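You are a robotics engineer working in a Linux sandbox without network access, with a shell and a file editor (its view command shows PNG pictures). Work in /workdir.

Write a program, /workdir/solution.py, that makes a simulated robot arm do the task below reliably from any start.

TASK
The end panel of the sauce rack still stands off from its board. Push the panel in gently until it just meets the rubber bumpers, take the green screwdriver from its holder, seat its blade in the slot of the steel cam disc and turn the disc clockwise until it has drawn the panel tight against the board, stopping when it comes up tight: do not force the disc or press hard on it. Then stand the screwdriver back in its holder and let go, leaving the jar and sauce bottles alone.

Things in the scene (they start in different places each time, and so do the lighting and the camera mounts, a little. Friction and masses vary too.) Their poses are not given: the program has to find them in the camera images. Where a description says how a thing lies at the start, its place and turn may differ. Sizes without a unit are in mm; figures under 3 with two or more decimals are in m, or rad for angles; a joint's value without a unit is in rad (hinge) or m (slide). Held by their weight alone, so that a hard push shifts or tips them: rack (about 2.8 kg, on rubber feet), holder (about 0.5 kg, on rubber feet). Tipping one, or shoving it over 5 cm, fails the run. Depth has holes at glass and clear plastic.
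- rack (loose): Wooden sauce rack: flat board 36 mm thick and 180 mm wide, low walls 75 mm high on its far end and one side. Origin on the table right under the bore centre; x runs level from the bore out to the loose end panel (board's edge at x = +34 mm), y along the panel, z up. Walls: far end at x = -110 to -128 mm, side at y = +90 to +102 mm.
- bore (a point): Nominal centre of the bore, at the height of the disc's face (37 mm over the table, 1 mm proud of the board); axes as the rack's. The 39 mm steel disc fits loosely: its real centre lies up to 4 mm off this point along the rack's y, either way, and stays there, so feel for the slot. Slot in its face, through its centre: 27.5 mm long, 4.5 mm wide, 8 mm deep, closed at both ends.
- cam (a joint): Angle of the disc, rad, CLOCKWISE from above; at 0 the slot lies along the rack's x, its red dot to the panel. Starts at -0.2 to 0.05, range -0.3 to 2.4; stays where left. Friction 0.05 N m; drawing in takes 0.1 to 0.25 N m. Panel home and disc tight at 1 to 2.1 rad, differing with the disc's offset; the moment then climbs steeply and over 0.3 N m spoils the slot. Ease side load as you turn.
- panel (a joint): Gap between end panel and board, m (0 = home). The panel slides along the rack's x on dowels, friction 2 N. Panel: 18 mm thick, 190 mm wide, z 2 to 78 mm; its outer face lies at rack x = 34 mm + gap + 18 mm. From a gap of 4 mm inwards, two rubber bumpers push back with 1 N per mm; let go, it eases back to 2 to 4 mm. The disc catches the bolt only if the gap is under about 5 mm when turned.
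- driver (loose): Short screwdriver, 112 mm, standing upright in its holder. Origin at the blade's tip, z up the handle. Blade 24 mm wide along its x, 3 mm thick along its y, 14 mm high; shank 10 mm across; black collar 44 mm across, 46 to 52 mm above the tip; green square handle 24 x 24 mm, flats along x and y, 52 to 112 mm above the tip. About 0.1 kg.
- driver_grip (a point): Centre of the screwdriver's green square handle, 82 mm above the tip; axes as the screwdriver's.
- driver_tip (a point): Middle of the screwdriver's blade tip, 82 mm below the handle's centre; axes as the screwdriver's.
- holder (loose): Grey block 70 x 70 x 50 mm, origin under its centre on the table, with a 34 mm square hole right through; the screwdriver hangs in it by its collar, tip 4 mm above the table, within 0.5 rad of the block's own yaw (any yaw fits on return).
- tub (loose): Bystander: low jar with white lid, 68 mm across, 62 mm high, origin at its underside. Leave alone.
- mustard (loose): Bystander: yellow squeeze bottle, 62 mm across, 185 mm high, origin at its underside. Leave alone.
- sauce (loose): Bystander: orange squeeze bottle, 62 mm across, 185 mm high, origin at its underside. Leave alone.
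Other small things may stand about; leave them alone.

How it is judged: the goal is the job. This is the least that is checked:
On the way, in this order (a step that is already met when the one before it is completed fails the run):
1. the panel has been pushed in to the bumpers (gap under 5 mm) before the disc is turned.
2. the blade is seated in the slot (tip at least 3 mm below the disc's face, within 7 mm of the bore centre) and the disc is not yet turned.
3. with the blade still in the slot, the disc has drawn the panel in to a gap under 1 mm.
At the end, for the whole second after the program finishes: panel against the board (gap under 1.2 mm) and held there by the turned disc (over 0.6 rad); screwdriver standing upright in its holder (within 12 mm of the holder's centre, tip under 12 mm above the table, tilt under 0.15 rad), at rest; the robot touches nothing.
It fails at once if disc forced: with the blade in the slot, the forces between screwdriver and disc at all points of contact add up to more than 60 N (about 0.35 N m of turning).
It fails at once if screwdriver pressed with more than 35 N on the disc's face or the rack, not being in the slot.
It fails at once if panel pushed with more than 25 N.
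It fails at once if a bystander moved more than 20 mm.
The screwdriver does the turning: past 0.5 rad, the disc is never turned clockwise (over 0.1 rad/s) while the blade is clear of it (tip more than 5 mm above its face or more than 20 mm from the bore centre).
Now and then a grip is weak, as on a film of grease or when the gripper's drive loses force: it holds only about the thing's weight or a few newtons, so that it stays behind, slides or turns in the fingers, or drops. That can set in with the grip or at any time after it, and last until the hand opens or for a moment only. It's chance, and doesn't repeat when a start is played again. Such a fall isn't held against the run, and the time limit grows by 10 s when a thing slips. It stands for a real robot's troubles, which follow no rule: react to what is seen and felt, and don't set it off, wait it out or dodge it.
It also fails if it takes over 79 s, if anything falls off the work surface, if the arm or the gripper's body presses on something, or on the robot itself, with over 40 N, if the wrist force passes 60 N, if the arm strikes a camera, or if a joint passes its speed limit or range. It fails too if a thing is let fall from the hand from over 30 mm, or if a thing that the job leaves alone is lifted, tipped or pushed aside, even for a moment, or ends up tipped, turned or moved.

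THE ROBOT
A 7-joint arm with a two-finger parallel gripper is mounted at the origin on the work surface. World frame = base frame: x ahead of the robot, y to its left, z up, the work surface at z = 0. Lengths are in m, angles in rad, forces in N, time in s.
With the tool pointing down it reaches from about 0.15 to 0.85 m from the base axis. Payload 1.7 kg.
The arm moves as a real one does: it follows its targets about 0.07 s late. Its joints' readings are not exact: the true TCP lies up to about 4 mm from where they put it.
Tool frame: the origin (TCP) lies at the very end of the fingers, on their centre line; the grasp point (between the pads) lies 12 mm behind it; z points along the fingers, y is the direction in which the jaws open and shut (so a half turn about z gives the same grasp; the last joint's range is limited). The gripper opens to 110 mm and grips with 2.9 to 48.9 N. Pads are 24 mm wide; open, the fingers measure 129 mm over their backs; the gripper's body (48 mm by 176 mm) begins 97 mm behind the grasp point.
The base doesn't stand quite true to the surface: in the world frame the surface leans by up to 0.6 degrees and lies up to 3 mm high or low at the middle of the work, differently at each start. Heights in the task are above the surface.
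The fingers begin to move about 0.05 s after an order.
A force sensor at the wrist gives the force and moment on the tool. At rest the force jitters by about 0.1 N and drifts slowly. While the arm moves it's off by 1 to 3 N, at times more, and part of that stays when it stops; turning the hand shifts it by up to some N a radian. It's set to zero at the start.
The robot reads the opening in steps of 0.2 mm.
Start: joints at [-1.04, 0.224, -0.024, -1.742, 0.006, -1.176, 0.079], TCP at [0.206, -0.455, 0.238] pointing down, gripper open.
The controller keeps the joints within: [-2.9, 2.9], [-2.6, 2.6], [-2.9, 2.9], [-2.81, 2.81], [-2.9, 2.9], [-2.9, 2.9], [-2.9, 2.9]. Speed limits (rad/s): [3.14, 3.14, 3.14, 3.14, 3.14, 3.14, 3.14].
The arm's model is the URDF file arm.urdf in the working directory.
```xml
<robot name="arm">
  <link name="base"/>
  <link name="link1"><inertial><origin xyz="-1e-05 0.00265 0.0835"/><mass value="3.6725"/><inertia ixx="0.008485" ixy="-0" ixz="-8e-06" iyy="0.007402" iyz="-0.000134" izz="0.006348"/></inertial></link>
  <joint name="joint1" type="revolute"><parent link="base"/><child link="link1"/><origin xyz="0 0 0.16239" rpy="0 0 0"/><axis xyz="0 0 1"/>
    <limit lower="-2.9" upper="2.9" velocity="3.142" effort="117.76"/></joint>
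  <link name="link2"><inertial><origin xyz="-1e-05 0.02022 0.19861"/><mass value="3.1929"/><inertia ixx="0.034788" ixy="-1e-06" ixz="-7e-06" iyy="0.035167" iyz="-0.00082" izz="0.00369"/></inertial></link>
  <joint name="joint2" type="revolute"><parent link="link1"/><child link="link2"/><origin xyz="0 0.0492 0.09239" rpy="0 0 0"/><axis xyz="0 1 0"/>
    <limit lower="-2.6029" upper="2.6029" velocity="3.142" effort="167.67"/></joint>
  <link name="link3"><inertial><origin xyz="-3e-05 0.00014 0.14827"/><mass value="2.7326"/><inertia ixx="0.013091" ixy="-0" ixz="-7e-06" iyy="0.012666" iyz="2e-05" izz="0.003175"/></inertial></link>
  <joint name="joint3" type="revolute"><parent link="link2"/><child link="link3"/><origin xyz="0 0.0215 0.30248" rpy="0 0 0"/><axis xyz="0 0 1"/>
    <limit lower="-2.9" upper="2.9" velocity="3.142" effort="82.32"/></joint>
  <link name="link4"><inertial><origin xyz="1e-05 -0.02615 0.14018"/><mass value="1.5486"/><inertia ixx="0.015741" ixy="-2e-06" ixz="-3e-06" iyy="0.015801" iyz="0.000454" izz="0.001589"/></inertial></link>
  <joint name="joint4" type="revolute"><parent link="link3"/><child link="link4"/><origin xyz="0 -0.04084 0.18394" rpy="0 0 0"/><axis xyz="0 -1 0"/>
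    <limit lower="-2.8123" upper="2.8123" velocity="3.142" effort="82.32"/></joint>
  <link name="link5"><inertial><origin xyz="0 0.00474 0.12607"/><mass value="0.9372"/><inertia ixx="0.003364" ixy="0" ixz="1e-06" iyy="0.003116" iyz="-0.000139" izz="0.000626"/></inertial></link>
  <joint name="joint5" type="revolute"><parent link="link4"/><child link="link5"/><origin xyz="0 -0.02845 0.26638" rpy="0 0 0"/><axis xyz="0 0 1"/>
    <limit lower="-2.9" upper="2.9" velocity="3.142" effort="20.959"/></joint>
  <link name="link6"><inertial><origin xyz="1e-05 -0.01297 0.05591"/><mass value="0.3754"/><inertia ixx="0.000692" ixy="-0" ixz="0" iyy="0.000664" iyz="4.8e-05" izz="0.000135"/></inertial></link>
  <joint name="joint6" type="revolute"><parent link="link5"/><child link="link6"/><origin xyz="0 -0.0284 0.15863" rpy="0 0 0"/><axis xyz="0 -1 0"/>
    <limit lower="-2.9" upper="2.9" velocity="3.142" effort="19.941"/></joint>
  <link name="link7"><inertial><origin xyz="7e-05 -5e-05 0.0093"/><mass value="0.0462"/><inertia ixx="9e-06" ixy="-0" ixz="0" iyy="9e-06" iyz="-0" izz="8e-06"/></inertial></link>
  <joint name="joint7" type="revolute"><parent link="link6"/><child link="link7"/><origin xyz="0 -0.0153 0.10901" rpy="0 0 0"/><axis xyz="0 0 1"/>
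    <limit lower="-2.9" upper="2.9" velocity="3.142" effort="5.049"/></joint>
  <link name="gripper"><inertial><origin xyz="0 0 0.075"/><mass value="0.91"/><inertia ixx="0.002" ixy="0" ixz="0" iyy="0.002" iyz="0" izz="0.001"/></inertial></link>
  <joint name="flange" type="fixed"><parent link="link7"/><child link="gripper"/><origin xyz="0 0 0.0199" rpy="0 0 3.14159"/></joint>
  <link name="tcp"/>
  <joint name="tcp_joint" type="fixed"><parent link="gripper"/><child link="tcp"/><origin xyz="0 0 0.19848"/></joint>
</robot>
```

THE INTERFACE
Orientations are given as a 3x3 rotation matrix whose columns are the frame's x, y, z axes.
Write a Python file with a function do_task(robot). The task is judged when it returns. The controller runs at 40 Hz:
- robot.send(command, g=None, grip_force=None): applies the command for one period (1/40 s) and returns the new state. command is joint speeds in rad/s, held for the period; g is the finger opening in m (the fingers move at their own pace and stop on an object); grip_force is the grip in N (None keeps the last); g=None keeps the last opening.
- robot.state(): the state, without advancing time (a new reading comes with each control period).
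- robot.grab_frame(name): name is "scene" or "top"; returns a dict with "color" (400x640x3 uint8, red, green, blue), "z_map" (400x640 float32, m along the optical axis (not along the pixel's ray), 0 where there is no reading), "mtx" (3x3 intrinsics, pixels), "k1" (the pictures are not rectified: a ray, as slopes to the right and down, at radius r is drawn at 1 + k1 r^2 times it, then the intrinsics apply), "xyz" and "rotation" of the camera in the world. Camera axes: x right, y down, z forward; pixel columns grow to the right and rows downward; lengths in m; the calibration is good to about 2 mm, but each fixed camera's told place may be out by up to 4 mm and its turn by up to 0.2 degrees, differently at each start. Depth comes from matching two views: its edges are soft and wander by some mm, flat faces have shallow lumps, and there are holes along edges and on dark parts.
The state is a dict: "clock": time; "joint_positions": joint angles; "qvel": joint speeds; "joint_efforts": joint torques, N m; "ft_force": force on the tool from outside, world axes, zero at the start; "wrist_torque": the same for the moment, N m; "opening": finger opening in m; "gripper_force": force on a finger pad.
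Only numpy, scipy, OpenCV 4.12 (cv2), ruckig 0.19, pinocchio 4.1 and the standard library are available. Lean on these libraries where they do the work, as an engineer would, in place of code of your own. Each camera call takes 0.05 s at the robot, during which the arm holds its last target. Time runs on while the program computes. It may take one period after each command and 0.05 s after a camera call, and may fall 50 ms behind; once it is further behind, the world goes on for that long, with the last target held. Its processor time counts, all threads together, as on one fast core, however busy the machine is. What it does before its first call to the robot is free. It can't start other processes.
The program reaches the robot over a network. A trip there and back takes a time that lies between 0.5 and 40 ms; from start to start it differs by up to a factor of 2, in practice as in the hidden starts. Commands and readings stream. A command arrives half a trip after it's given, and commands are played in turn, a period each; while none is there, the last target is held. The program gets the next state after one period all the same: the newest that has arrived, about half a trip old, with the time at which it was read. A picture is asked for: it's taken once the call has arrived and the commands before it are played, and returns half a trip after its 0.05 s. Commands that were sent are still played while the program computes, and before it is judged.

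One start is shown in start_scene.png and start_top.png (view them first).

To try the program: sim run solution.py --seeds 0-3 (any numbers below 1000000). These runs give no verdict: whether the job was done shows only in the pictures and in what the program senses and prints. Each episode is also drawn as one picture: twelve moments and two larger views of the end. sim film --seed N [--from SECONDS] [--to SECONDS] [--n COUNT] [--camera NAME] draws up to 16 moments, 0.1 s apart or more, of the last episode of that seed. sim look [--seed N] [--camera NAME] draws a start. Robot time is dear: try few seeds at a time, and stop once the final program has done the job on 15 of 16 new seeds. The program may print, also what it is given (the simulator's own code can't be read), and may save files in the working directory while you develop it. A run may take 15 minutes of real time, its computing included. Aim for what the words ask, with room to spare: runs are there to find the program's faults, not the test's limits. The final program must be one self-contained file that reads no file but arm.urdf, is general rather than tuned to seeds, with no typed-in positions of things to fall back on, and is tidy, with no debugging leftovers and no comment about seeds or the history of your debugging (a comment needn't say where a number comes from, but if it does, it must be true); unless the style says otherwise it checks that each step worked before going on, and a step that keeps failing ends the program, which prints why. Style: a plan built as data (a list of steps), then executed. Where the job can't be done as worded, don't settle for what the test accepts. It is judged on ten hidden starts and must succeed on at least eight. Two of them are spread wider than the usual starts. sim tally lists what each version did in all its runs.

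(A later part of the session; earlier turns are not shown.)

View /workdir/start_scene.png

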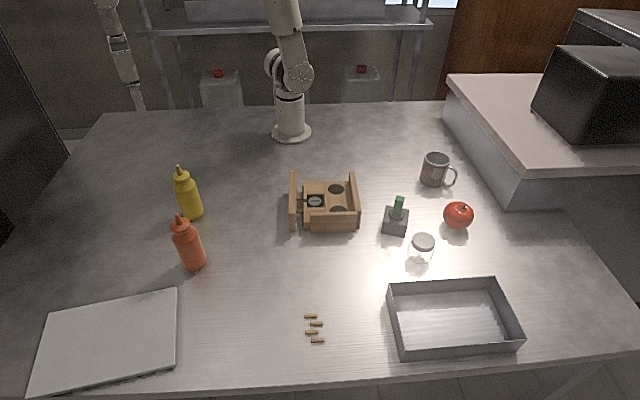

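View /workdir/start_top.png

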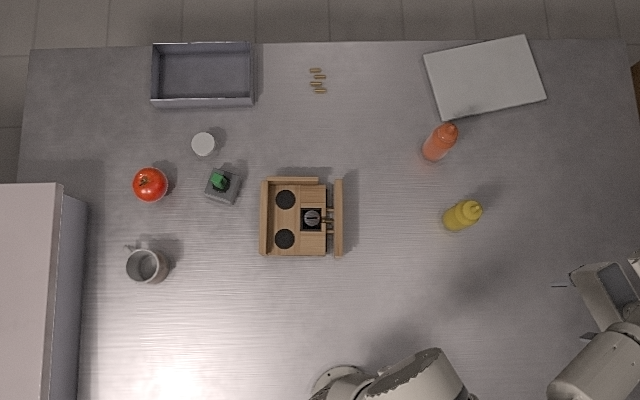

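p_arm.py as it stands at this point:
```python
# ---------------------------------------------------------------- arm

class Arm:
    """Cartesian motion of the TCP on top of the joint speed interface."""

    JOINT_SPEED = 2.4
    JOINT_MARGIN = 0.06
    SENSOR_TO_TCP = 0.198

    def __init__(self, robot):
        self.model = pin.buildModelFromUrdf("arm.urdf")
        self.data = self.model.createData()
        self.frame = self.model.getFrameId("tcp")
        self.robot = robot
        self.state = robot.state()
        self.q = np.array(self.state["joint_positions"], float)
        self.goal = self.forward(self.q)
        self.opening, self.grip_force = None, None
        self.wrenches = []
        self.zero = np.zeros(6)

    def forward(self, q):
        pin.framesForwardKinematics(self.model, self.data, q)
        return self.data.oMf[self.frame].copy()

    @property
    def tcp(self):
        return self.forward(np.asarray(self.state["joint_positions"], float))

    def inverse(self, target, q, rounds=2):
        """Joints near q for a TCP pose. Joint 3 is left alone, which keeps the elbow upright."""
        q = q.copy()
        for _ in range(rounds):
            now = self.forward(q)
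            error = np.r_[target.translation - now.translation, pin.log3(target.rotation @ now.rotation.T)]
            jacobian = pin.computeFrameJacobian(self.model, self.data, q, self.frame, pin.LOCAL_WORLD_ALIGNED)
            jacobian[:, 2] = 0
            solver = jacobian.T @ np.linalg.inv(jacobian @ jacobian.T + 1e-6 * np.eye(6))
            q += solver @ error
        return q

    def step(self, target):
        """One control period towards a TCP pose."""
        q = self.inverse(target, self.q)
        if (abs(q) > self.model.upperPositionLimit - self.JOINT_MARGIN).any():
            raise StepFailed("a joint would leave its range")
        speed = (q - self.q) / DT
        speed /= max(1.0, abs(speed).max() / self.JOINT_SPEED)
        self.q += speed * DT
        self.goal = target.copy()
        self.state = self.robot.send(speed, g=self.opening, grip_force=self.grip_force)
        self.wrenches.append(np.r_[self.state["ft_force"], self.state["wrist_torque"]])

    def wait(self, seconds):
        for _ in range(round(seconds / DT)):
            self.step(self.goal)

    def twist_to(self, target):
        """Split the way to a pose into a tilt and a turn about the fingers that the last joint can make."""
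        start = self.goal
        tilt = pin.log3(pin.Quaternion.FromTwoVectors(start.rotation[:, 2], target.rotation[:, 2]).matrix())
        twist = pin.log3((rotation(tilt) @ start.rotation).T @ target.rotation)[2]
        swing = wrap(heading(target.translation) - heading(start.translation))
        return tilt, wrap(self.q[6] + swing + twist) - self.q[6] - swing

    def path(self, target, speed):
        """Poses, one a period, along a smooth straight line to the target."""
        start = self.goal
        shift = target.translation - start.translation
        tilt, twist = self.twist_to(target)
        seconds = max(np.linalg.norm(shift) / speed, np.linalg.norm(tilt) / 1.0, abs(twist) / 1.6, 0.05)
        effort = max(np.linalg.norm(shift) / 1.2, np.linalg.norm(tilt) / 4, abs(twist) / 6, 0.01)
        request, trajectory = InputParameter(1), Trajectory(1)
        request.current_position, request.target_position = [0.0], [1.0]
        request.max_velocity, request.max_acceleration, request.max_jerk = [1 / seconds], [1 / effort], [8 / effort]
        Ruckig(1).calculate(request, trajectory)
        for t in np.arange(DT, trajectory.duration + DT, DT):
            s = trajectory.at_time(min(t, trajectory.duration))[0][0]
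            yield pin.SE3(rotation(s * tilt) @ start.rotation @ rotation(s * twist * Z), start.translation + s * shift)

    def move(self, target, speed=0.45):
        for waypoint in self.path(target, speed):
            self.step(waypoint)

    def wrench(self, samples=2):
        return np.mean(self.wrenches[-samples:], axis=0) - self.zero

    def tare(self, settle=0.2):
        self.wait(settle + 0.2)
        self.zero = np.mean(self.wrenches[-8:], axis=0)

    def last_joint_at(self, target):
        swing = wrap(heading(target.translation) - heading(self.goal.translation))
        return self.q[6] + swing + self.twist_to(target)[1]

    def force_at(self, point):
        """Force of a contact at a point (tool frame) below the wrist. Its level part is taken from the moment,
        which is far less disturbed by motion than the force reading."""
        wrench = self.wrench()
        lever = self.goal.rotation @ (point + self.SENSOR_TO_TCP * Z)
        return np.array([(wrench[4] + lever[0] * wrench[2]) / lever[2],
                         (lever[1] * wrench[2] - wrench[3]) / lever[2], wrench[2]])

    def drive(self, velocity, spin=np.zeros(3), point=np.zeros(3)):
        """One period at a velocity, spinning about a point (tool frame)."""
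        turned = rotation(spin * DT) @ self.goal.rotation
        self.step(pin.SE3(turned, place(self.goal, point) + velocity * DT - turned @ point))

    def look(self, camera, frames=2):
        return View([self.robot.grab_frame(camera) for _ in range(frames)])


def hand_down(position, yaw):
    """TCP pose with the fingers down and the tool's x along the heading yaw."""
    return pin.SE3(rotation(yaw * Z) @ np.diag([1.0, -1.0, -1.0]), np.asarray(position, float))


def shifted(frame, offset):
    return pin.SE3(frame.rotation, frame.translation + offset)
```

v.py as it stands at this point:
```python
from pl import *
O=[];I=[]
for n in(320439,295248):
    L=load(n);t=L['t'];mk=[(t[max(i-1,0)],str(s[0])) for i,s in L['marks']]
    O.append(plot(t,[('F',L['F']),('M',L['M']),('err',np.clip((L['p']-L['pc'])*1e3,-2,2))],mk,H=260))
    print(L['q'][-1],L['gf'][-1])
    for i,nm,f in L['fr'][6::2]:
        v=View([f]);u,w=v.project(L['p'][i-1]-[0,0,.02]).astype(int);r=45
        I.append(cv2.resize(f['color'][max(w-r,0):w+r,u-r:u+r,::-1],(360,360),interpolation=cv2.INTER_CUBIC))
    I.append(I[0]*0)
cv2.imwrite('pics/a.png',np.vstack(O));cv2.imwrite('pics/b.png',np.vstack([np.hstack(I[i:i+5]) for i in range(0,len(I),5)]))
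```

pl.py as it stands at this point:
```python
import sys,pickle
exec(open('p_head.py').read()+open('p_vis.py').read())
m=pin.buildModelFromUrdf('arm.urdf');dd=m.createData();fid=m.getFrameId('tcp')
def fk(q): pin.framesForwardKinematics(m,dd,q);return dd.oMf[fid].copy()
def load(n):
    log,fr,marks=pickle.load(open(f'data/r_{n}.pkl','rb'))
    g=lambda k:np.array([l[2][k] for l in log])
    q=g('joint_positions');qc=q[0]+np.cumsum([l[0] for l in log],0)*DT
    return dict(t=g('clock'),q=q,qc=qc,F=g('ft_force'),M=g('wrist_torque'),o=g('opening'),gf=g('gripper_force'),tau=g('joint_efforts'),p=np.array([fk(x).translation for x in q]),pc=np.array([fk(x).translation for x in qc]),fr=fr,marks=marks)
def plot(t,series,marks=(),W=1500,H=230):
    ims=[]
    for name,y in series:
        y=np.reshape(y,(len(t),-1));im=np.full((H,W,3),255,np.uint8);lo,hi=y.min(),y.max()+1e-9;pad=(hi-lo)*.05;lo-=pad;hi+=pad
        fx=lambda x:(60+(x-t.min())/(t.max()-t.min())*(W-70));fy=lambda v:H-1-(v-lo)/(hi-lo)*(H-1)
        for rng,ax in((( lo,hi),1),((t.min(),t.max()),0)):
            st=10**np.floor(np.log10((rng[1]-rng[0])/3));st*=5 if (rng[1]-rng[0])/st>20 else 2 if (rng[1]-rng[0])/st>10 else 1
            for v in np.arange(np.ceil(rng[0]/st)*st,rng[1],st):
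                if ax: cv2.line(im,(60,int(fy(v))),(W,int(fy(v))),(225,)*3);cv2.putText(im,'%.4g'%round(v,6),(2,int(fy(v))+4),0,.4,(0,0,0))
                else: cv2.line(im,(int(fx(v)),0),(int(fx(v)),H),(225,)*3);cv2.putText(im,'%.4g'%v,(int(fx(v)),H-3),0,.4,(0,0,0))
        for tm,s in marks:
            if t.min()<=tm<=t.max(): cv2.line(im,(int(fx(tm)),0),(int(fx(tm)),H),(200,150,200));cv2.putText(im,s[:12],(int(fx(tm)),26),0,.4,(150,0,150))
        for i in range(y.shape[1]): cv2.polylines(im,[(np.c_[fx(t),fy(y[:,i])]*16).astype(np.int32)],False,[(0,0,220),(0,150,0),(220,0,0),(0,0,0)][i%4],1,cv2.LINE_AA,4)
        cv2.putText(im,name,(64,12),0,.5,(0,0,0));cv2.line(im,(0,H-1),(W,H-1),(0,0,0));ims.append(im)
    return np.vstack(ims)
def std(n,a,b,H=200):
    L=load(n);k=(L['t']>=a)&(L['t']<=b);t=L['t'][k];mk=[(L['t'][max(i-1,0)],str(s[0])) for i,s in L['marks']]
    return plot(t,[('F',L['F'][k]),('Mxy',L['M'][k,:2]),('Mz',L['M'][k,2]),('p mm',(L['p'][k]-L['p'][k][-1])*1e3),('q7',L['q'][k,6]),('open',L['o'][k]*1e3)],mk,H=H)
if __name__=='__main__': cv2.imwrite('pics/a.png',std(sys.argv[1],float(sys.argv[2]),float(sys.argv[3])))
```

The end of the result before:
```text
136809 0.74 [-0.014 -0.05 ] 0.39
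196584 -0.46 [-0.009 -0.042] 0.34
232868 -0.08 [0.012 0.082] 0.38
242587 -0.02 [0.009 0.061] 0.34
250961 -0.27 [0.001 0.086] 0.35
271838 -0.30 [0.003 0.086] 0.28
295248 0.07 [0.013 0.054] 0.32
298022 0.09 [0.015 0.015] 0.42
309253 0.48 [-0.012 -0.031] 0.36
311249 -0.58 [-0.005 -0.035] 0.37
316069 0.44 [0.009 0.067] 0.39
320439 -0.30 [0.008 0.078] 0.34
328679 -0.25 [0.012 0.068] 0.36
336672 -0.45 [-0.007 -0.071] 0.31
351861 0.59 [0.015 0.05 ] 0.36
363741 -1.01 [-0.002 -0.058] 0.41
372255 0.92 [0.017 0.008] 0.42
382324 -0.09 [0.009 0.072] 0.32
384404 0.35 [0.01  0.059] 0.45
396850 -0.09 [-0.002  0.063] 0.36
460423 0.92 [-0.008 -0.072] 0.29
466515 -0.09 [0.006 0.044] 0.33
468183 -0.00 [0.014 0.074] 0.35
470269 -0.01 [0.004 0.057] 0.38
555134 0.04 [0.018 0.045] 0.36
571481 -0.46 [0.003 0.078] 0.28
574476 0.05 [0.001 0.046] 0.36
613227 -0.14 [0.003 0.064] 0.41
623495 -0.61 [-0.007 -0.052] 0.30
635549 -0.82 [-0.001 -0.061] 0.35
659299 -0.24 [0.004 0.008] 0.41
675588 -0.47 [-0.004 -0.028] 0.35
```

```bash
cd /workdir; cat > p_arm.py <<'E'
# ---------------------------------------------------------------- arm

def hand_down(position, yaw):
    """TCP pose with the fingers down and the tool's x along the heading yaw."""
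    return pin.SE3(rotation(yaw * Z) @ np.diag([1.0, -1.0, -1.0]), np.asarray(position, float))


def shifted(frame, offset):
    return pin.SE3(frame.rotation, frame.translation + offset)


class Arm:
    """Cartesian motion and touch on top of the joint speed interface."""

    JOINT_SPEED = 2.4
    JOINT_LIMIT_MARGIN = 0.03
    SENSOR_TO_TCP = 0.198
    HAND_MOMENT, DRIVER_MOMENT = 0.67, 0.19   # weight times lever about the sensor, N m

    def __init__(self, robot):
        self.model = pin.buildModelFromUrdf("arm.urdf")
        self.data = self.model.createData()
        self.frame = self.model.getFrameId("tcp")
        self.limits = self.model.upperPositionLimit - self.JOINT_LIMIT_MARGIN
        self.robot = robot
        self.state = robot.state()
        self.q = np.array(self.state["joint_positions"], float)
        self.goal = self.forward(self.q)
        self.opening, self.grip_force = None, None
        self.held = None   # pose of the screwdriver in the tool frame, while it is in the hand
        self.wrenches = deque([np.zeros(6)], maxlen=8)
        self.zero = np.zeros(6)

    def forward(self, q):
        pin.framesForwardKinematics(self.model, self.data, q)
        return self.data.oMf[self.frame].copy()

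    @property
    def tcp(self):
        return self.forward(np.asarray(self.state["joint_positions"], float))

    def inverse(self, target, q):
        """Joints for a TCP pose close to that of q. Joint 3 is left alone, which keeps the elbow upright."""
        q = q.copy()
        for _ in range(2):
            now = self.forward(q)
            error = np.r_[target.translation - now.translation, pin.log3(target.rotation @ now.rotation.T)]
            jacobian = pin.computeFrameJacobian(self.model, self.data, q, self.frame, pin.LOCAL_WORLD_ALIGNED)
            jacobian[:, 2] = 0
            q += jacobian.T @ np.linalg.solve(jacobian @ jacobian.T + 1e-6 * np.eye(6), error)
        return q

    def step(self, target):
        """One control period towards a TCP pose."""
        q = self.inverse(target, self.q)
        if (abs(q) > self.limits).any():
            raise StepFailed("a joint would leave its range")
        speed = (q - self.q) / DT
        speed /= max(1.0, abs(speed).max() / self.JOINT_SPEED)
        self.q += speed * DT
        self.goal = target.copy()
        self.state = self.robot.send(speed, g=self.opening, grip_force=self.grip_force)
        weight = self.HAND_MOMENT + (0 if self.held is None else self.DRIVER_MOMENT)
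        moment = self.state["wrist_torque"] + weight * np.cross(self.tcp.rotation[:, 2], Z)
        self.wrenches.append(np.r_[self.state["ft_force"], moment])
        if self.held is not None and self.state["opening"] < HANDLE_WIDTH - 6 * MM:
            self.held = None
            self.brake(speed)
            raise StepFailed("the screwdriver has slipped out of the fingers")

    def brake(self, speed):
        for share in np.linspace(1, 0, 2 + int(abs(speed).max() / 0.15))[1:]:
            self.step(self.forward(self.q + share * speed * DT))

    def wait(self, seconds):
        for _ in range(round(seconds / DT)):
            self.step(self.goal)

    def line(self, q, target):
        """A straight way from joints q to a pose, as a function of 0..1, and its shift, tilt and twist.
        The twist about the fingers goes round the way that keeps the last joint in range."""
        start = self.forward(q)
        shift = target.translation - start.translation
        tilt = pin.log3(pin.Quaternion.FromTwoVectors(start.rotation[:, 2], target.rotation[:, 2]).matrix())
        twist = pin.log3((rotation(tilt) @ start.rotation).T @ target.rotation)[2]

        def at(s, twisted=1):
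            return pin.SE3(rotation(s * tilt) @ start.rotation @ rotation(s * twisted * twist * Z),
                           start.translation + s * shift)

        for s in np.linspace(0, 1, 9)[1:]:
            q = self.inverse(at(s, twisted=0), q)
        twist = wrap(q[6] + twist) - q[6]
        return at, np.array([np.linalg.norm(shift), np.linalg.norm(tilt), abs(twist)])

    def joints_at(self, target, q=None):
        """The joints at the end of a straight move, or None if the arm cannot make it."""
        q = self.q if q is None else q
        at, _ = self.line(q, target)
        for s in np.linspace(0, 1, 17)[1:]:
            q = self.inverse(at(s), q)
            # Joints 4 and 6 must keep their bend, away from the straight elbow and the straight wrist.
            if (abs(q) > self.limits).any() or q[3] > -0.25 or q[5] > -0.2:
                return None
        return q

    def move(self, target, speed=0.5, until=None):
        """Smooth straight move; returns whether the condition stopped it early."""
        at, sizes = self.line(self.q, target)
        if sizes.max() < 1e-4:
            return False
        request, trajectory = InputParameter(1), Trajectory(1)
        request.current_position, request.target_position = [0.0], [1.0]
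        request.max_velocity = [1 / max(sizes / [speed, 0.9, 1.7])]
        request.max_acceleration = [1 / max(sizes / [1.2, 4.0, 6.0])]
        request.max_jerk = [10 * request.max_acceleration[0]]
        Ruckig(1).calculate(request, trajectory)
        for t in np.arange(DT, trajectory.duration + DT, DT):
            self.step(at(trajectory.at_time(min(t, trajectory.duration))[0][0]))
            if until and until():
                return True
        return False

    def tare(self):
        self.wait(0.35)
        self.zero = np.mean(list(self.wrenches)[-6:], axis=0)

    def wrench(self, samples=2):
        return np.mean(list(self.wrenches)[-samples:], axis=0) - self.zero

    def force_at(self, point):
        """Force of a contact at a point (tool frame) below the wrist. Its level part is taken from the moment,
        which motion disturbs far less than it does the force reading."""
        wrench = self.wrench()
        lever = self.goal.rotation @ (point + self.SENSOR_TO_TCP * Z)
        return np.array([(wrench[4] + lever[0] * wrench[2]) / lever[2],
                         (lever[1] * wrench[2] - wrench[3]) / lever[2], wrench[2]])

    def look(self, camera):
        return View([self.robot.grab_frame(camera) for _ in range(2)])


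class Probe:
    """A point fixed to the hand that feels its way about in a level frame. Works in mm, mm/s and N."""

    MAX_GIVE = 8.0

    def __init__(self, arm, point, frame):
        self.arm, self.point, self.frame = arm, np.asarray(point, float), frame

    @property
    def position(self):
        return place(self.frame.inverse(), place(self.arm.tcp, self.point)) / MM

    @property
    def force(self):
        return self.arm.force_at(self.point) @ self.frame.rotation

    def step(self, drift=(0, 0, 0), give=(0, 0, 0), press=0.0, spin=(0, 0, 0)):
        """One period of drifting and spinning (rad/s), giving way (mm/s per N) to all but a downward press."""
        velocity = drift + np.clip(np.array(give) * (self.force - press * Z), -self.MAX_GIVE, self.MAX_GIVE)
        goal = self.arm.goal
        turned = rotation(self.frame.rotation @ spin * DT) @ goal.rotation
        at = place(goal, self.point) + self.frame.rotation @ velocity * MM * DT
        self.arm.step(pin.SE3(turned, at - turned @ self.point))

    def go(self, seconds, until=None, **motion):
        """Keep stepping; returns whether the condition was met in time."""
        for _ in range(round(seconds / DT)):
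            self.step(**motion)
            if until and until():
                return True
        return False


E
cat > p_task.py <<'E'
# ---------------------------------------------------------------- the job

FINGER_HALF_WIDTH = 12 * MM
FINGER_LENGTH = 109 * MM       # from the TCP to the gripper's body
GRIP_HEIGHT = 64 * MM          # of the TCP above the screwdriver's tip
GRIP_FORCE = 45.0
OPEN_HAND = 56 * MM
SLIDE_ALLOWANCE = 48 * MM      # as far as the handle can slide down and still be in the fingers
BUMPER_GAP, PANEL_FRICTION = 4 * MM, 2.0
LEAN = 0.2                     # of the screwdriver while one corner of the blade feels for the slot
LAST_CAM_ANGLE = 2.3
EASE = (2.0, 2.0, 0.0)         # gives way to side loads


class Job:
    """What is known so far. Poses of things are as the top camera has them; offset takes them to the arm's frame."""

    def __init__(self, robot):
        self.arm = Arm(robot)
        self.lookout = self.arm.goal
        self.rack = self.slot = self.gap = self.holder = self.driver = self.obstacles = None
        self.offset, self.offset_covariance = np.zeros(3), np.diag([4 * MM, 4 * MM, 0]) ** 2
        self.cam = -0.07
        self.probe = None
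        self.misses = 0
        self.pushed = self.tight = self.troubled = self.bad_grip = False

    @property
    def holding(self):
        return self.arm.held is not None

    def reach(self, thing):
        return shifted(thing, self.offset)

    def learn_offset(self, direction, surplus):
        """A touch has found something further along a direction than expected."""
        gain = self.offset_covariance @ direction / (direction @ self.offset_covariance @ direction + (1.2 * MM) ** 2)
        self.offset += gain * surplus
        self.offset_covariance -= np.outer(gain, direction @ self.offset_covariance)

    def travel(self, target):
        """Rise above all that stands on the way, and cross to above the target."""
        arm = self.arm
        start, way = arm.goal.translation[:2], (target.translation - arm.goal.translation)[:2]
        along = np.clip((self.obstacles[:, :2] - start) @ way / max(way @ way, 1e-9), 0, 1)
        distance = np.linalg.norm(self.obstacles[:, :2] - start - along[:, None] * way, axis=1)
        hanging = np.linalg.norm(arm.held.translation) if self.holding else 0
        heights = self.obstacles[:, 2]
        height = max(target.translation[2], heights[distance < 0.06].max(initial=0) + hanging + 0.045,
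                     heights[distance < 0.125].max(initial=0) - FINGER_LENGTH + 0.045)
        if height > arm.goal.translation[2] + 2 * MM:
            arm.move(shifted(arm.goal, (height - arm.goal.translation[2]) * Z))
        arm.move(shifted(target, (height - target.translation[2]) * Z))

    def descend(self, target, speed=0.2):
        """Move through what should be free space, minding the force."""
        arm = self.arm
        before = arm.wrench(6)[:3]
        if arm.move(target, speed, until=lambda: np.linalg.norm(arm.wrench()[:3] - before) > 9):
            raise StepFailed("the hand met something on its way down")


def relief(view):
    """The view's points, with heights taken from the table, and their colours."""
    points, colors = view.cloud()
    plane = table_plane(points)
    points[:, 2] -= points[:, :2] @ plane[:2] + plane[2]
    keep = (np.linalg.norm(points[:, :2], axis=1) < 0.95) & (points[:, 2] > -0.02) & (points[:, 2] < 0.22)
    return points[keep], colors[keep]


def survey(job):
    """Find the rack, the slot, the panel and the screwdriver from the pose where the arm hides nothing."""
    first = job.rack is None
    if not first:
        job.travel(job.lookout)
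        job.arm.move(job.lookout)
    top, scene = job.arm.look("top"), job.arm.look("scene")
    points, colors = relief(top)
    job.obstacles = points[points[:, 2] > 0.02]
    x, y, yaw = fit_rack(top, rough_rack(points, colors) if first else [*job.rack.translation[:2], heading(job.rack.rotation[:, 0])])
    job.rack = pose([x, y, 0], yaw)
    x, y, angle = fit_disc(top, job.rack, -job.cam)
    job.cam = -angle
    job.slot = job.rack * pose([x, y, DISC_FACE], angle)
    job.gap = fit_gap(top, job.rack, points)

    high = points[:, 2] > 0.08
    handle = np.median(points[high][np.argsort(greenness(colors[high]))[-30:]], axis=0)
    job.holder = fit_holder(points, handle[:2])
    yaw, places = fit_hanging_driver([top, scene], job.holder)
    drivers = [pose([*xy, HANGING_TIP], yaw) for xy in places]
    if sum(stripe_evidence(view, driver) for view, driver in zip([top, scene], drivers)) < 0:
        yaw += np.pi / 2
    job.driver = pose([*places[0], HANGING_TIP], yaw)
    if first:
        job.offset[:2] = np.clip(places[-1] - places[0], -0.015, 0.015) * [0.3, 0.5]
    mark('survey', job.rack.translation, 'cam %.2f gap %.1f' % (job.cam, job.gap / MM), job.driver.translation, 'yaw %.2f' % yaw, job.offset / MM)#D


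def push_panel(job):
    """Push with the side of the shut fingers until the bumpers add to the panel's friction."""
    arm, rack = job.arm, job.reach(job.rack)
    home = PANEL_HOME + PANEL_THICKNESS + FINGER_HALF_WIDTH
    start = hand_down(place(rack, [home + job.gap + 16 * MM, 0, 0.05]), heading(rack.rotation[:, 0]))
    start = min((start, start * pose([0, 0, 0], np.pi)), key=lambda hand: arm.line(arm.q, hand)[1][2])
    arm.opening, arm.grip_force = 0.0, 20.0
    job.travel(start)
    job.descend(start, speed=0.3)
    arm.tare()
    probe = Probe(arm, -0.015 * Z, shifted(rack, home * rack.rotation[:, 0]))
    sliding = []
    while True:
        gap, force = probe.position[0] * MM, probe.force[0]
        if force > 0.7:
            sliding.append(force)
        friction = np.median(sliding[:-6]) if len(sliding) > 16 else PANEL_FRICTION
        if force > friction + 0.9:
            break
        if gap < -0.012:
            raise StepFailed("the panel never came up against its bumpers")
        if sliding and len(sliding) == 1:
            expected = job.gap - gap
        probe.step(drift=(-14 if not sliding or gap + expected > 9 * MM else -7, 0, 0))
    arm.move(shifted(arm.goal, 0.01 * rack.rotation[:, 0]), speed=0.08)
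    # The bumpers yield 1 mm per N, so the force tells the true gap, and that tells where the rack really is.
    true_gap = BUMPER_GAP - (force - friction) * MM
    if not sliding or abs(gap + expected - true_gap) > 4 * MM:
        raise StepFailed("the panel stopped short of its bumpers")
    job.learn_offset(rack.rotation[:, 0], gap - true_gap)
    job.pushed = True
    mark('pushed fr %.2f true gap %.1f vis gap %.1f' % (friction, true_gap / MM, (gap + expected) / MM), job.offset / MM)#D


def hand_over_slot(job, held):
    """The hand pose that stands the blade in the slot and leaves the last joint room for the whole turn."""
    arm = job.arm

    def room(hand):
        q = arm.joints_at(shifted(hand, 0.1 * Z))
        return -np.inf if q is None else min(arm.limits[6] + q[6], arm.limits[6] - q[6] - (LAST_CAM_ANGLE + 0.1 - job.cam))

    slot = job.reach(job.slot)
    return max((slot * pose([0, 0, 0], turn) * held.inverse() for turn in (0, np.pi)), key=room)


def close_hand(job, driver):
    arm = job.arm
    arm.opening, arm.grip_force = 0.0, GRIP_FORCE
    arm.wait(0.45)
    if abs(arm.state["opening"] - HANDLE_WIDTH) > 2 * MM:
        raise StepFailed("the fingers did not close on the flats of the handle")
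    arm.held = arm.goal.inverse() * driver


def take_driver(job):
    """Grip the handle with the jaws along the blade, centring the hand by which finger touches first."""
    arm = job.arm
    grips = [hand_down(GRIP_HEIGHT * Z, turn) for turn in (np.pi / 2, -np.pi / 2)]
    over_slot = hand_over_slot(job, grips[0].inverse())
    # With the hand turned much as it will be over the slot, an error of the cameras cancels out.
    grips = [grip for grip in grips if arm.joints_at(shifted(job.driver * grip, 0.1 * Z)) is not None]
    if not grips:
        raise StepFailed("the screwdriver is out of reach")
    grip = max(grips, key=lambda grip: (job.driver * grip).rotation[:, 0] @ over_slot.rotation[:, 0])
    hand = job.reach(job.driver) * grip
    arm.opening, arm.grip_force = OPEN_HAND, 10.0
    job.travel(hand)
    job.descend(hand)
    arm.tare()
    jaws = hand.rotation[:, 1]
    while arm.opening > HANDLE_WIDTH - 2 * MM:
        arm.opening -= 0.04 * DT
        arm.step(hand)
        push = arm.force_at(-0.02 * Z) @ jaws
        if abs(push) > 0.25:
            break
    surplus = np.sign(push) * max(arm.state["opening"] - HANDLE_WIDTH, 0) / 2
    job.learn_offset(jaws, surplus)
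    mark('centre push %.2f surplus %.1f' % (push, surplus / MM), job.offset / MM)#D
    arm.opening = arm.state["opening"]
    arm.move(job.reach(job.driver) * grip)
    close_hand(job, job.reach(job.driver))
    job.hole = job.reach(pin.SE3(job.holder.rotation, job.driver.translation))
    job.bad_grip = False
    probe = Probe(arm, arm.held.translation, job.hole)
    probe.go(0.2, drift=(0, 0, 25), give=EASE)
    probe.go(0.55, drift=(0, 0, 80), give=EASE)


def touch_disc(job):
    """Lean the screwdriver and set the low corner of its blade on the disc, to one side of the slot."""
    arm = job.arm
    upright = hand_over_slot(job, arm.held)
    slot = job.reach(job.slot)
    # Lean away from the panel; a search that has missed starts from the other side.
    if slot.rotation[:, 0] @ job.rack.rotation[:, 0] > 0:
        slot = slot * pose([0, 0, 0], np.pi)
    job.sweep = -1 if job.misses % 2 else 1
    corner = place(upright.inverse(), place(slot, BLADE_WIDTH / 2 * X))
    leaning = rotation(LEAN * slot.rotation[:, 1]) @ upright.rotation

    def hand(height):
        return pin.SE3(leaning, place(slot, [5 * MM, -job.sweep * (6 + 3 * job.misses) * MM, height]) - leaning @ corner)

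    job.travel(hand(SLIDE_ALLOWANCE))
    job.descend(hand(SLIDE_ALLOWANCE))
    arm.tare()
    probe = job.probe = Probe(arm, corner, slot)
    touched = (probe.go(3, lambda: probe.force[2] > 2.5 or probe.position[2] < 8, drift=(0, 0, -22)) and
               probe.go(3, lambda: probe.force[2] > 2, drift=(0, 0, -9)))
    height = probe.position[2]
    mark('touch', probe.position, probe.force)#D
    if not touched or abs(height) > 7:
        job.bad_grip = True
        if touched:
            arm.held = arm.held * pose(-height * MM * Z)
        raise StepFailed("the screwdriver has slid in the fingers")
    job.face = height


def find_slot(job):
    """Slide the corner across the disc until it drops into the slot."""
    probe, sweep = job.probe, job.sweep
    job.misses += 1

    def dropped(depth):
        return probe.position[2] < job.face - depth

    def caught():
        return dropped(1.2) or probe.force[1] * sweep < -3

    if not probe.go(3.2 + 1.2 * job.misses, caught, drift=(0, 4 * sweep, 0), give=(0, 0, 0.7), press=3):
        raise StepFailed("the blade's corner found no slot")
    mark('caught', probe.position, probe.force)#D
    if not probe.go(2, lambda: dropped(2.3) or probe.force[2] > 2 and abs(probe.force[1]) < 1, give=(2, 2, 1.3), press=3):
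        raise StepFailed("the blade's corner is stuck")
    mark('sunk', probe.position, probe.force)#D


def seat_blade(job):
    """Run the corner to the slot's end, which centres the blade, stand it up and let it down."""
    probe = job.probe
    if not probe.go(2.4, lambda: probe.force[0] < -1.8, drift=(7, 0, 0), give=(0, 2, 0)):
        raise StepFailed("the blade's corner found no end to the slot")
    mark('end', probe.position, probe.force)#D
    probe.go(0.3, drift=(-8, 0, 0), give=(0, 2, 0))
    probe.go(0.8, spin=(0, -LEAN / 0.8, 0), give=(2, 2, 0.4), press=1)
    probe.point = job.arm.held.translation
    bottomed = probe.go(1.6, lambda: probe.force[2] > 3, drift=(0, 0, -7), give=EASE)
    depth = job.face - probe.position[2]
    mark('floor depth %.1f' % depth, probe.position, probe.force)#D
    probe.go(0.2, drift=(0, 0, 6), give=EASE)
    if not bottomed or not 3.5 < depth < 11:
        raise StepFailed("the blade is not seated in the slot")
    job.misses = 0


def turn_disc(job):
    """Turn clockwise until the moment climbs steeply above what drawing the panel in took."""
    arm, probe = job.arm, job.probe
    opening = arm.state["opening"]
    angles, moments = [], []
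    try:
        while True:
            moment = arm.wrench(3)[5]
            angles.append(job.cam)
            moments.append(moment)
            lately = [m for a, m in zip(angles, moments) if 0.12 < job.cam - a < 0.28]
            drawing = np.median(lately) if lately else np.inf
            if moment > max(drawing + 0.07, 0.18) or moment > 0.26:
                break
            if job.cam > LAST_CAM_ANGLE + 0.1:
                raise StepFailed("the disc does not come up tight")
            if arm.state["opening"] > opening + 1.5 * MM:
                job.bad_grip = True
                raise StepFailed("the handle is turning in the fingers")
            speed = 0.15 if moment > 0.16 else 0.5 if job.cam < 0.7 else 0.3
            probe.step(spin=(0, 0, -speed), give=EASE)
            job.cam += speed * DT
    finally:
        mark('turned cam %.2f drawing %.3f moment %.3f' % (job.cam, drawing, moment))#D
    probe.go(1, lambda: arm.wrench()[5] < 0.05, spin=(0, 0, 0.25), give=EASE)
    if job.cam < 0.9:
        raise StepFailed("the disc jammed before it could be tight")
    job.tight = True


def withdraw(job):
    job.probe.go(0.5, drift=(0, 0, 25), give=EASE)
    job.probe = None


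def stow_driver(job):
    """Lower the blade through the holder's hole until the collar rests, and let go."""
    arm = job.arm
    hands = [job.hole * pose([0, 0, 0], quarter * np.pi / 2) * arm.held.inverse() for quarter in range(4)]
    above = HOLDER_TOP + SLIDE_ALLOWANCE
    hands = [hand for hand in hands if arm.joints_at(shifted(hand, above * Z)) is not None]
    hand = min(hands, key=lambda hand: arm.line(arm.q, hand)[1][2])
    job.travel(shifted(hand, above * Z))
    job.descend(shifted(hand, above * Z))
    arm.tare()
    probe = Probe(arm, arm.held.translation, job.hole)
    probe.go(5, lambda: probe.force[2] > 2.5 or probe.position[2] < 7, drift=(0, 0, -28), give=EASE)
    landed = probe.go(3, lambda: probe.force[2] > 2, drift=(0, 0, -10), give=EASE)
    mark('landed', landed, probe.position, probe.force)#D
    if probe.position[2] > 35:
        raise StepFailed("the blade missed the holder's hole")
    arm.held = None
    arm.opening = OPEN_HAND
    arm.wait(0.45)
    arm.move(arm.goal * pose(-0.07 * Z), speed=0.25)


def inspect(job):
    survey(job)
    if job.gap > 2.5 * MM:
        raise StepFailed("the panel still stands off")


def back_off(job):
    arm = job.arm
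    if not job.holding:
        arm.opening = OPEN_HAND
        arm.wait(0.4)
    arm.move(shifted(arm.goal, 0.03 * Z), speed=0.06)
    job.troubled = False
    job.probe = None


Step = namedtuple("Step", "name action needed tries")

PLAN = [
    Step("back off", back_off, lambda job: job.troubled, 3),
    Step("put the screwdriver back for a new grip", stow_driver, lambda job: job.holding and job.bad_grip, 3),
    Step("survey the table", survey, lambda job: not job.holding, 3),
    Step("push the panel in", push_panel, lambda job: not job.pushed, 2),
    Step("take the screwdriver", take_driver, lambda job: not job.holding and not job.tight, 4),
    Step("touch the disc", touch_disc, lambda job: not job.tight, 4),
    Step("find the slot", find_slot, lambda job: not job.tight, 4),
    Step("seat the blade", seat_blade, lambda job: not job.tight, 4),
    Step("turn the disc", turn_disc, lambda job: not job.tight, 3),
    Step("draw the blade out", withdraw, lambda job: job.probe is not None, 2),
    Step("stand the screwdriver in its holder", stow_driver, lambda job: job.holding, 4),
    Step("inspect the result", inspect, lambda job: True, 2),
]


def do_task(robot):
    """Run the steps that are still needed; after a failure, go through the plan again from the top."""
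    job, failures = Job(robot), Counter()
    steps = deque(PLAN)
    while steps:
        step = steps.popleft()
        if not step.needed(job):
            continue
        try:
            step.action(job)
        except StepFailed as why:
            failures[step.name] += 1
            mark('FAIL')#D
            print(f"Could not {step.name}: {why}.")
            if failures[step.name] >= step.tries:
                print("Giving up, as this step keeps failing.")
                return
            job.troubled = True
            steps = deque(PLAN)
    print("Done: the panel is tight and the screwdriver is in its holder.")
E
sed -i '1i from collections import Counter, deque, namedtuple\n' p_head.py
cat > mk.sh <<'E'
cat p_head.py p_vis.py p_arm.py p_task.py p_log.py > dev.py
cat p_head.py p_vis.py p_arm.py p_task.py | grep -v '#D$' > solution.py
E
sh mk.sh; sim run dev.py --seeds 3-6
```

```text
seed 3: ran (44.03 s, 0.81 s of it while the program computed)
  peaks (forces smoothed over 0.04 s; joint_speed as a share of its limit): {'wrist_N': 6.64, 'joint_speed': 0.54}
  printed:
      0.0 survey [0.4196 0.0466 0.    ] cam -0.10 gap 19.7 [0.5607 0.312  0.004 ] yaw 2.88 [0.0842 0.9139 0.    ]
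      6.9 pushed fr 2.39 true gap 3.1 vis gap 3.8 [ 0.149  -0.4167  0.    ]
     11.6 centre push 0.41 surplus 1.3 [ 1.4164 -0.3891  0.    ]
     18.8 touch [ 5.1225 -6.545  -1.4321] [0.1817 0.2399 2.1054]
     20.5 caught [ 5.3134  0.4231 -2.6597] [-0.0003 -0.0243 -0.0099]
     21.0 sunk [ 5.2749  0.2346 -3.8195] [-0.0104 -0.1178 -0.0536]
     22.4 end [14.4559 -0.2002 -4.4794] [-2.1799 -0.3725  0.2934]
     24.3 floor depth 8.0 [ 0.5462 -0.4756 -9.4569] [0.085  0.3154 4.4129]
     30.4 turned cam 1.97 drawing 0.099 moment 0.189
     37.7 landed True [ 0.2431 -0.4186  1.2851] [-0.0538  0.2515  2.0594]
     42.2 survey [0.4197 0.0466 0.    ] cam 1.91 gap 0.5 [0.5604 0.3097 0.004 ] yaw -0.21 [ 1.4164 -0.3891  0.    ]
    Done: the panel is tight and the screwdriver is in its holder.
    data/r_328679.pkl
seed 4: ran (42.82 s, 1.05 s of it while the program computed)
  peaks (forces smoothed over 0.04 s; joint_speed as a share of its limit): {'wrist_N': 6.36, 'joint_speed': 0.59}
  printed:
      0.0 survey [0.5512 0.0319 0.    ] cam -0.05 gap 18.4 [0.6336 0.2253 0.004 ] yaw 0.09 [-0.3826  1.918   0.    ]
      7.0 pushed fr 2.49 true gap 3.0 vis gap 3.6 [-0.7558  0.4883  0.    ]
     10.7 centre push -0.29 surplus -4.8 [ 3.7441 -0.5431  0.    ]
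     17.5 touch [ 5.2725 -6.4724  1.6179] [0.1501 0.2888 2.5008]
     19.4 caught [5.4327 0.5825 0.3953] [ 0.0725 -1.1138  0.1731]
     19.9 sunk [ 5.2366  0.6387 -0.7609] [ 0.0404 -1.7014  0.339 ]
     21.1 end [12.6987 -0.1136 -1.361 ] [-1.9328 -0.1898  0.3592]
     23.0 floor depth 7.9 [-1.3679 -0.3645 -6.329 ] [-0.3413  0.5258  4.2919]
     29.3 turned cam 2.07 drawing 0.084 moment 0.180
     36.4 landed True [ 0.2109 -0.4709  1.0842] [-0.1285  0.2963  2.7464]
     40.8 survey [0.5512 0.0319 0.    ] cam 1.93 gap 1.6 [0.6339 0.2245 0.004 ] yaw 2.86 [ 3.7441 -0.5431  0.    ]
    Done: the panel is tight and the screwdriver is in its holder.
    data/r_298022.pkl
seed 5: ran (44.72 s, 0.97 s of it while the program computed)
  peaks (forces smoothed over 0.04 s; joint_speed as a share of its limit): {'wrist_N': 7.8, 'joint_speed': 0.7}
  printed:
      0.0 survey [ 0.6147 -0.0484  0.    ] cam -0.15 gap 24.0 [0.4232 0.2568 0.004 ] yaw 2.56 [-0.7847 -0.3631  0.    ]
      7.2 pushed fr 2.17 true gap 2.9 vis gap 4.4 [-1.0932 -2.6879  0.    ]
     11.8 centre push 0.56 surplus 1.9 [ 0.7229 -3.0036  0.    ]
     19.1 touch [ 4.8269 -6.5595 -1.6536] [0.2164 0.2909 2.5952]
     21.0 caught [ 4.9812  0.6505 -2.8664] [-0.0588 -0.791   0.5832]
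     21.5 sunk [ 4.9413  0.6748 -4.0681] [-0.0247 -1.5669  0.5788]
     22.7 end [12.7133 -0.522  -4.5571] [-1.9548 -0.2819  0.1128]
     24.6 floor depth 8.1 [-1.8143 -0.5124 -9.71  ] [-0.1326  0.3227  3.4832]
     31.0 turned cam 2.03 drawing 0.072 moment 0.183
     38.5 landed True [ 0.6124 -0.3914  0.8256] [-0.5241  0.3285  4.4544]
     42.7 survey [ 0.6145 -0.0484  0.    ] cam 1.94 gap 1.1 [0.4208 0.252  0.004 ] yaw -0.56 [ 0.7229 -3.0036  0.    ]
    Done: the panel is tight and the screwdriver is in its holder.
    data/r_311249.pkl
seed 6: ran (55.04 s, 1.25 s of it while the program computed)
  peaks (forces smoothed over 0.04 s; joint_speed as a share of its limit): {'wrist_N': 6.6, 'joint_speed': 0.56}
  printed:
      0.0 survey [0.4691 0.0717 0.    ] cam -0.12 gap 19.3 [0.4478 0.2971 0.004 ] yaw 2.67 [0.9341 0.6367 0.    ]
      6.9 pushed fr 2.31 true gap 2.9 vis gap 3.9 [ 0.8101 -1.1641  0.    ]
     11.5 centre push 0.27 surplus 2.3 [ 3.0473 -1.3971  0.    ]
     13.2 FAIL
    Could not touch the disc: the screwdriver has slipped out of the fingers.
     17.5 survey [0.4691 0.0717 0.    ] cam -0.12 gap 3.3 [0.4475 0.2971 0.004 ] yaw -0.47 [ 3.0473 -1.3971  0.    ]
     23.0 centre push 0.01 surplus 0.9 [ 3.4959 -1.4456  0.    ]
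     29.8 touch [ 4.9447 -6.2007 -0.3617] [0.2557 0.3797 2.9521]
     31.7 caught [ 5.109   1.025  -1.5889] [ 0.0106 -0.3629 -0.1892]
     32.2 sunk [ 5.2128  0.7875 -2.7244] [ 0.0453 -0.4975  0.2379]
     33.4 end [12.7062  0.1979 -3.4973] [-1.943  -0.3382 -0.0382]
     35.2 floor depth 7.9 [-0.8078  0.7923 -8.3032] [-0.1913  0.2147  3.207 ]
     41.5 turned cam 2.02 drawing 0.126 moment 0.197
     48.7 landed True [0.1556 0.0232 0.4804] [-0.4428 -0.0776  2.4219]
     53.1 survey [0.4691 0.0717 0.    ] cam 1.89 gap 0.8 [0.4476 0.2958 0.004 ] yaw -0.14 [ 3.4959 -1.4456  0.    ]
    Done: the panel is tight and the screwdriver is in its holder.
    data/r_675588.pkl
seed 3 drawn, picture: /workdir/pics/film_40_3.png
seed 4 drawn, picture: /workdir/pics/film_40_4.png
seed 5 drawn, picture: /workdir/pics/film_40_5.png
seed 6 drawn, picture: /workdir/pics/film_40_6.png
4 run
```

```bash
cd /workdir; sed -i "s/('open',L\['o'\]\[k\]\*1e3)/('open',L['o'][k]*1e3),('gf',L['gf'][k])/" pl.py; cat > tq.py <<'E'
from pl import *
O=[]
for n in sys.argv[1:]:
    L=load(n);a=[i for i,s in L['marks'] if s[0].startswith('floor')][-1];b=[i for i,s in L['marks'] if s[0].startswith('turned')][-1]+20
    q=L['q'][a:b,6]-L['q'][a,6];O.append(plot(q,[(n+' Mz, side N/20',np.c_[L['M'][a:b,2],np.linalg.norm(L['M'][a:b,:2],axis=1)/.26/20])],H=250,W=900))
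if len(O)%2:O.append(O[0]*0)
cv2.imwrite('pics/b.png',np.vstack([np.hstack(O[i:i+2]) for i in range(0,len(O),2)]))
E
python3 pl.py 675588 10.5 15; python3 tq.py 328679 298022 311249 675588
```

View /workdir/pics/a.png

View /workdir/pics/b.png

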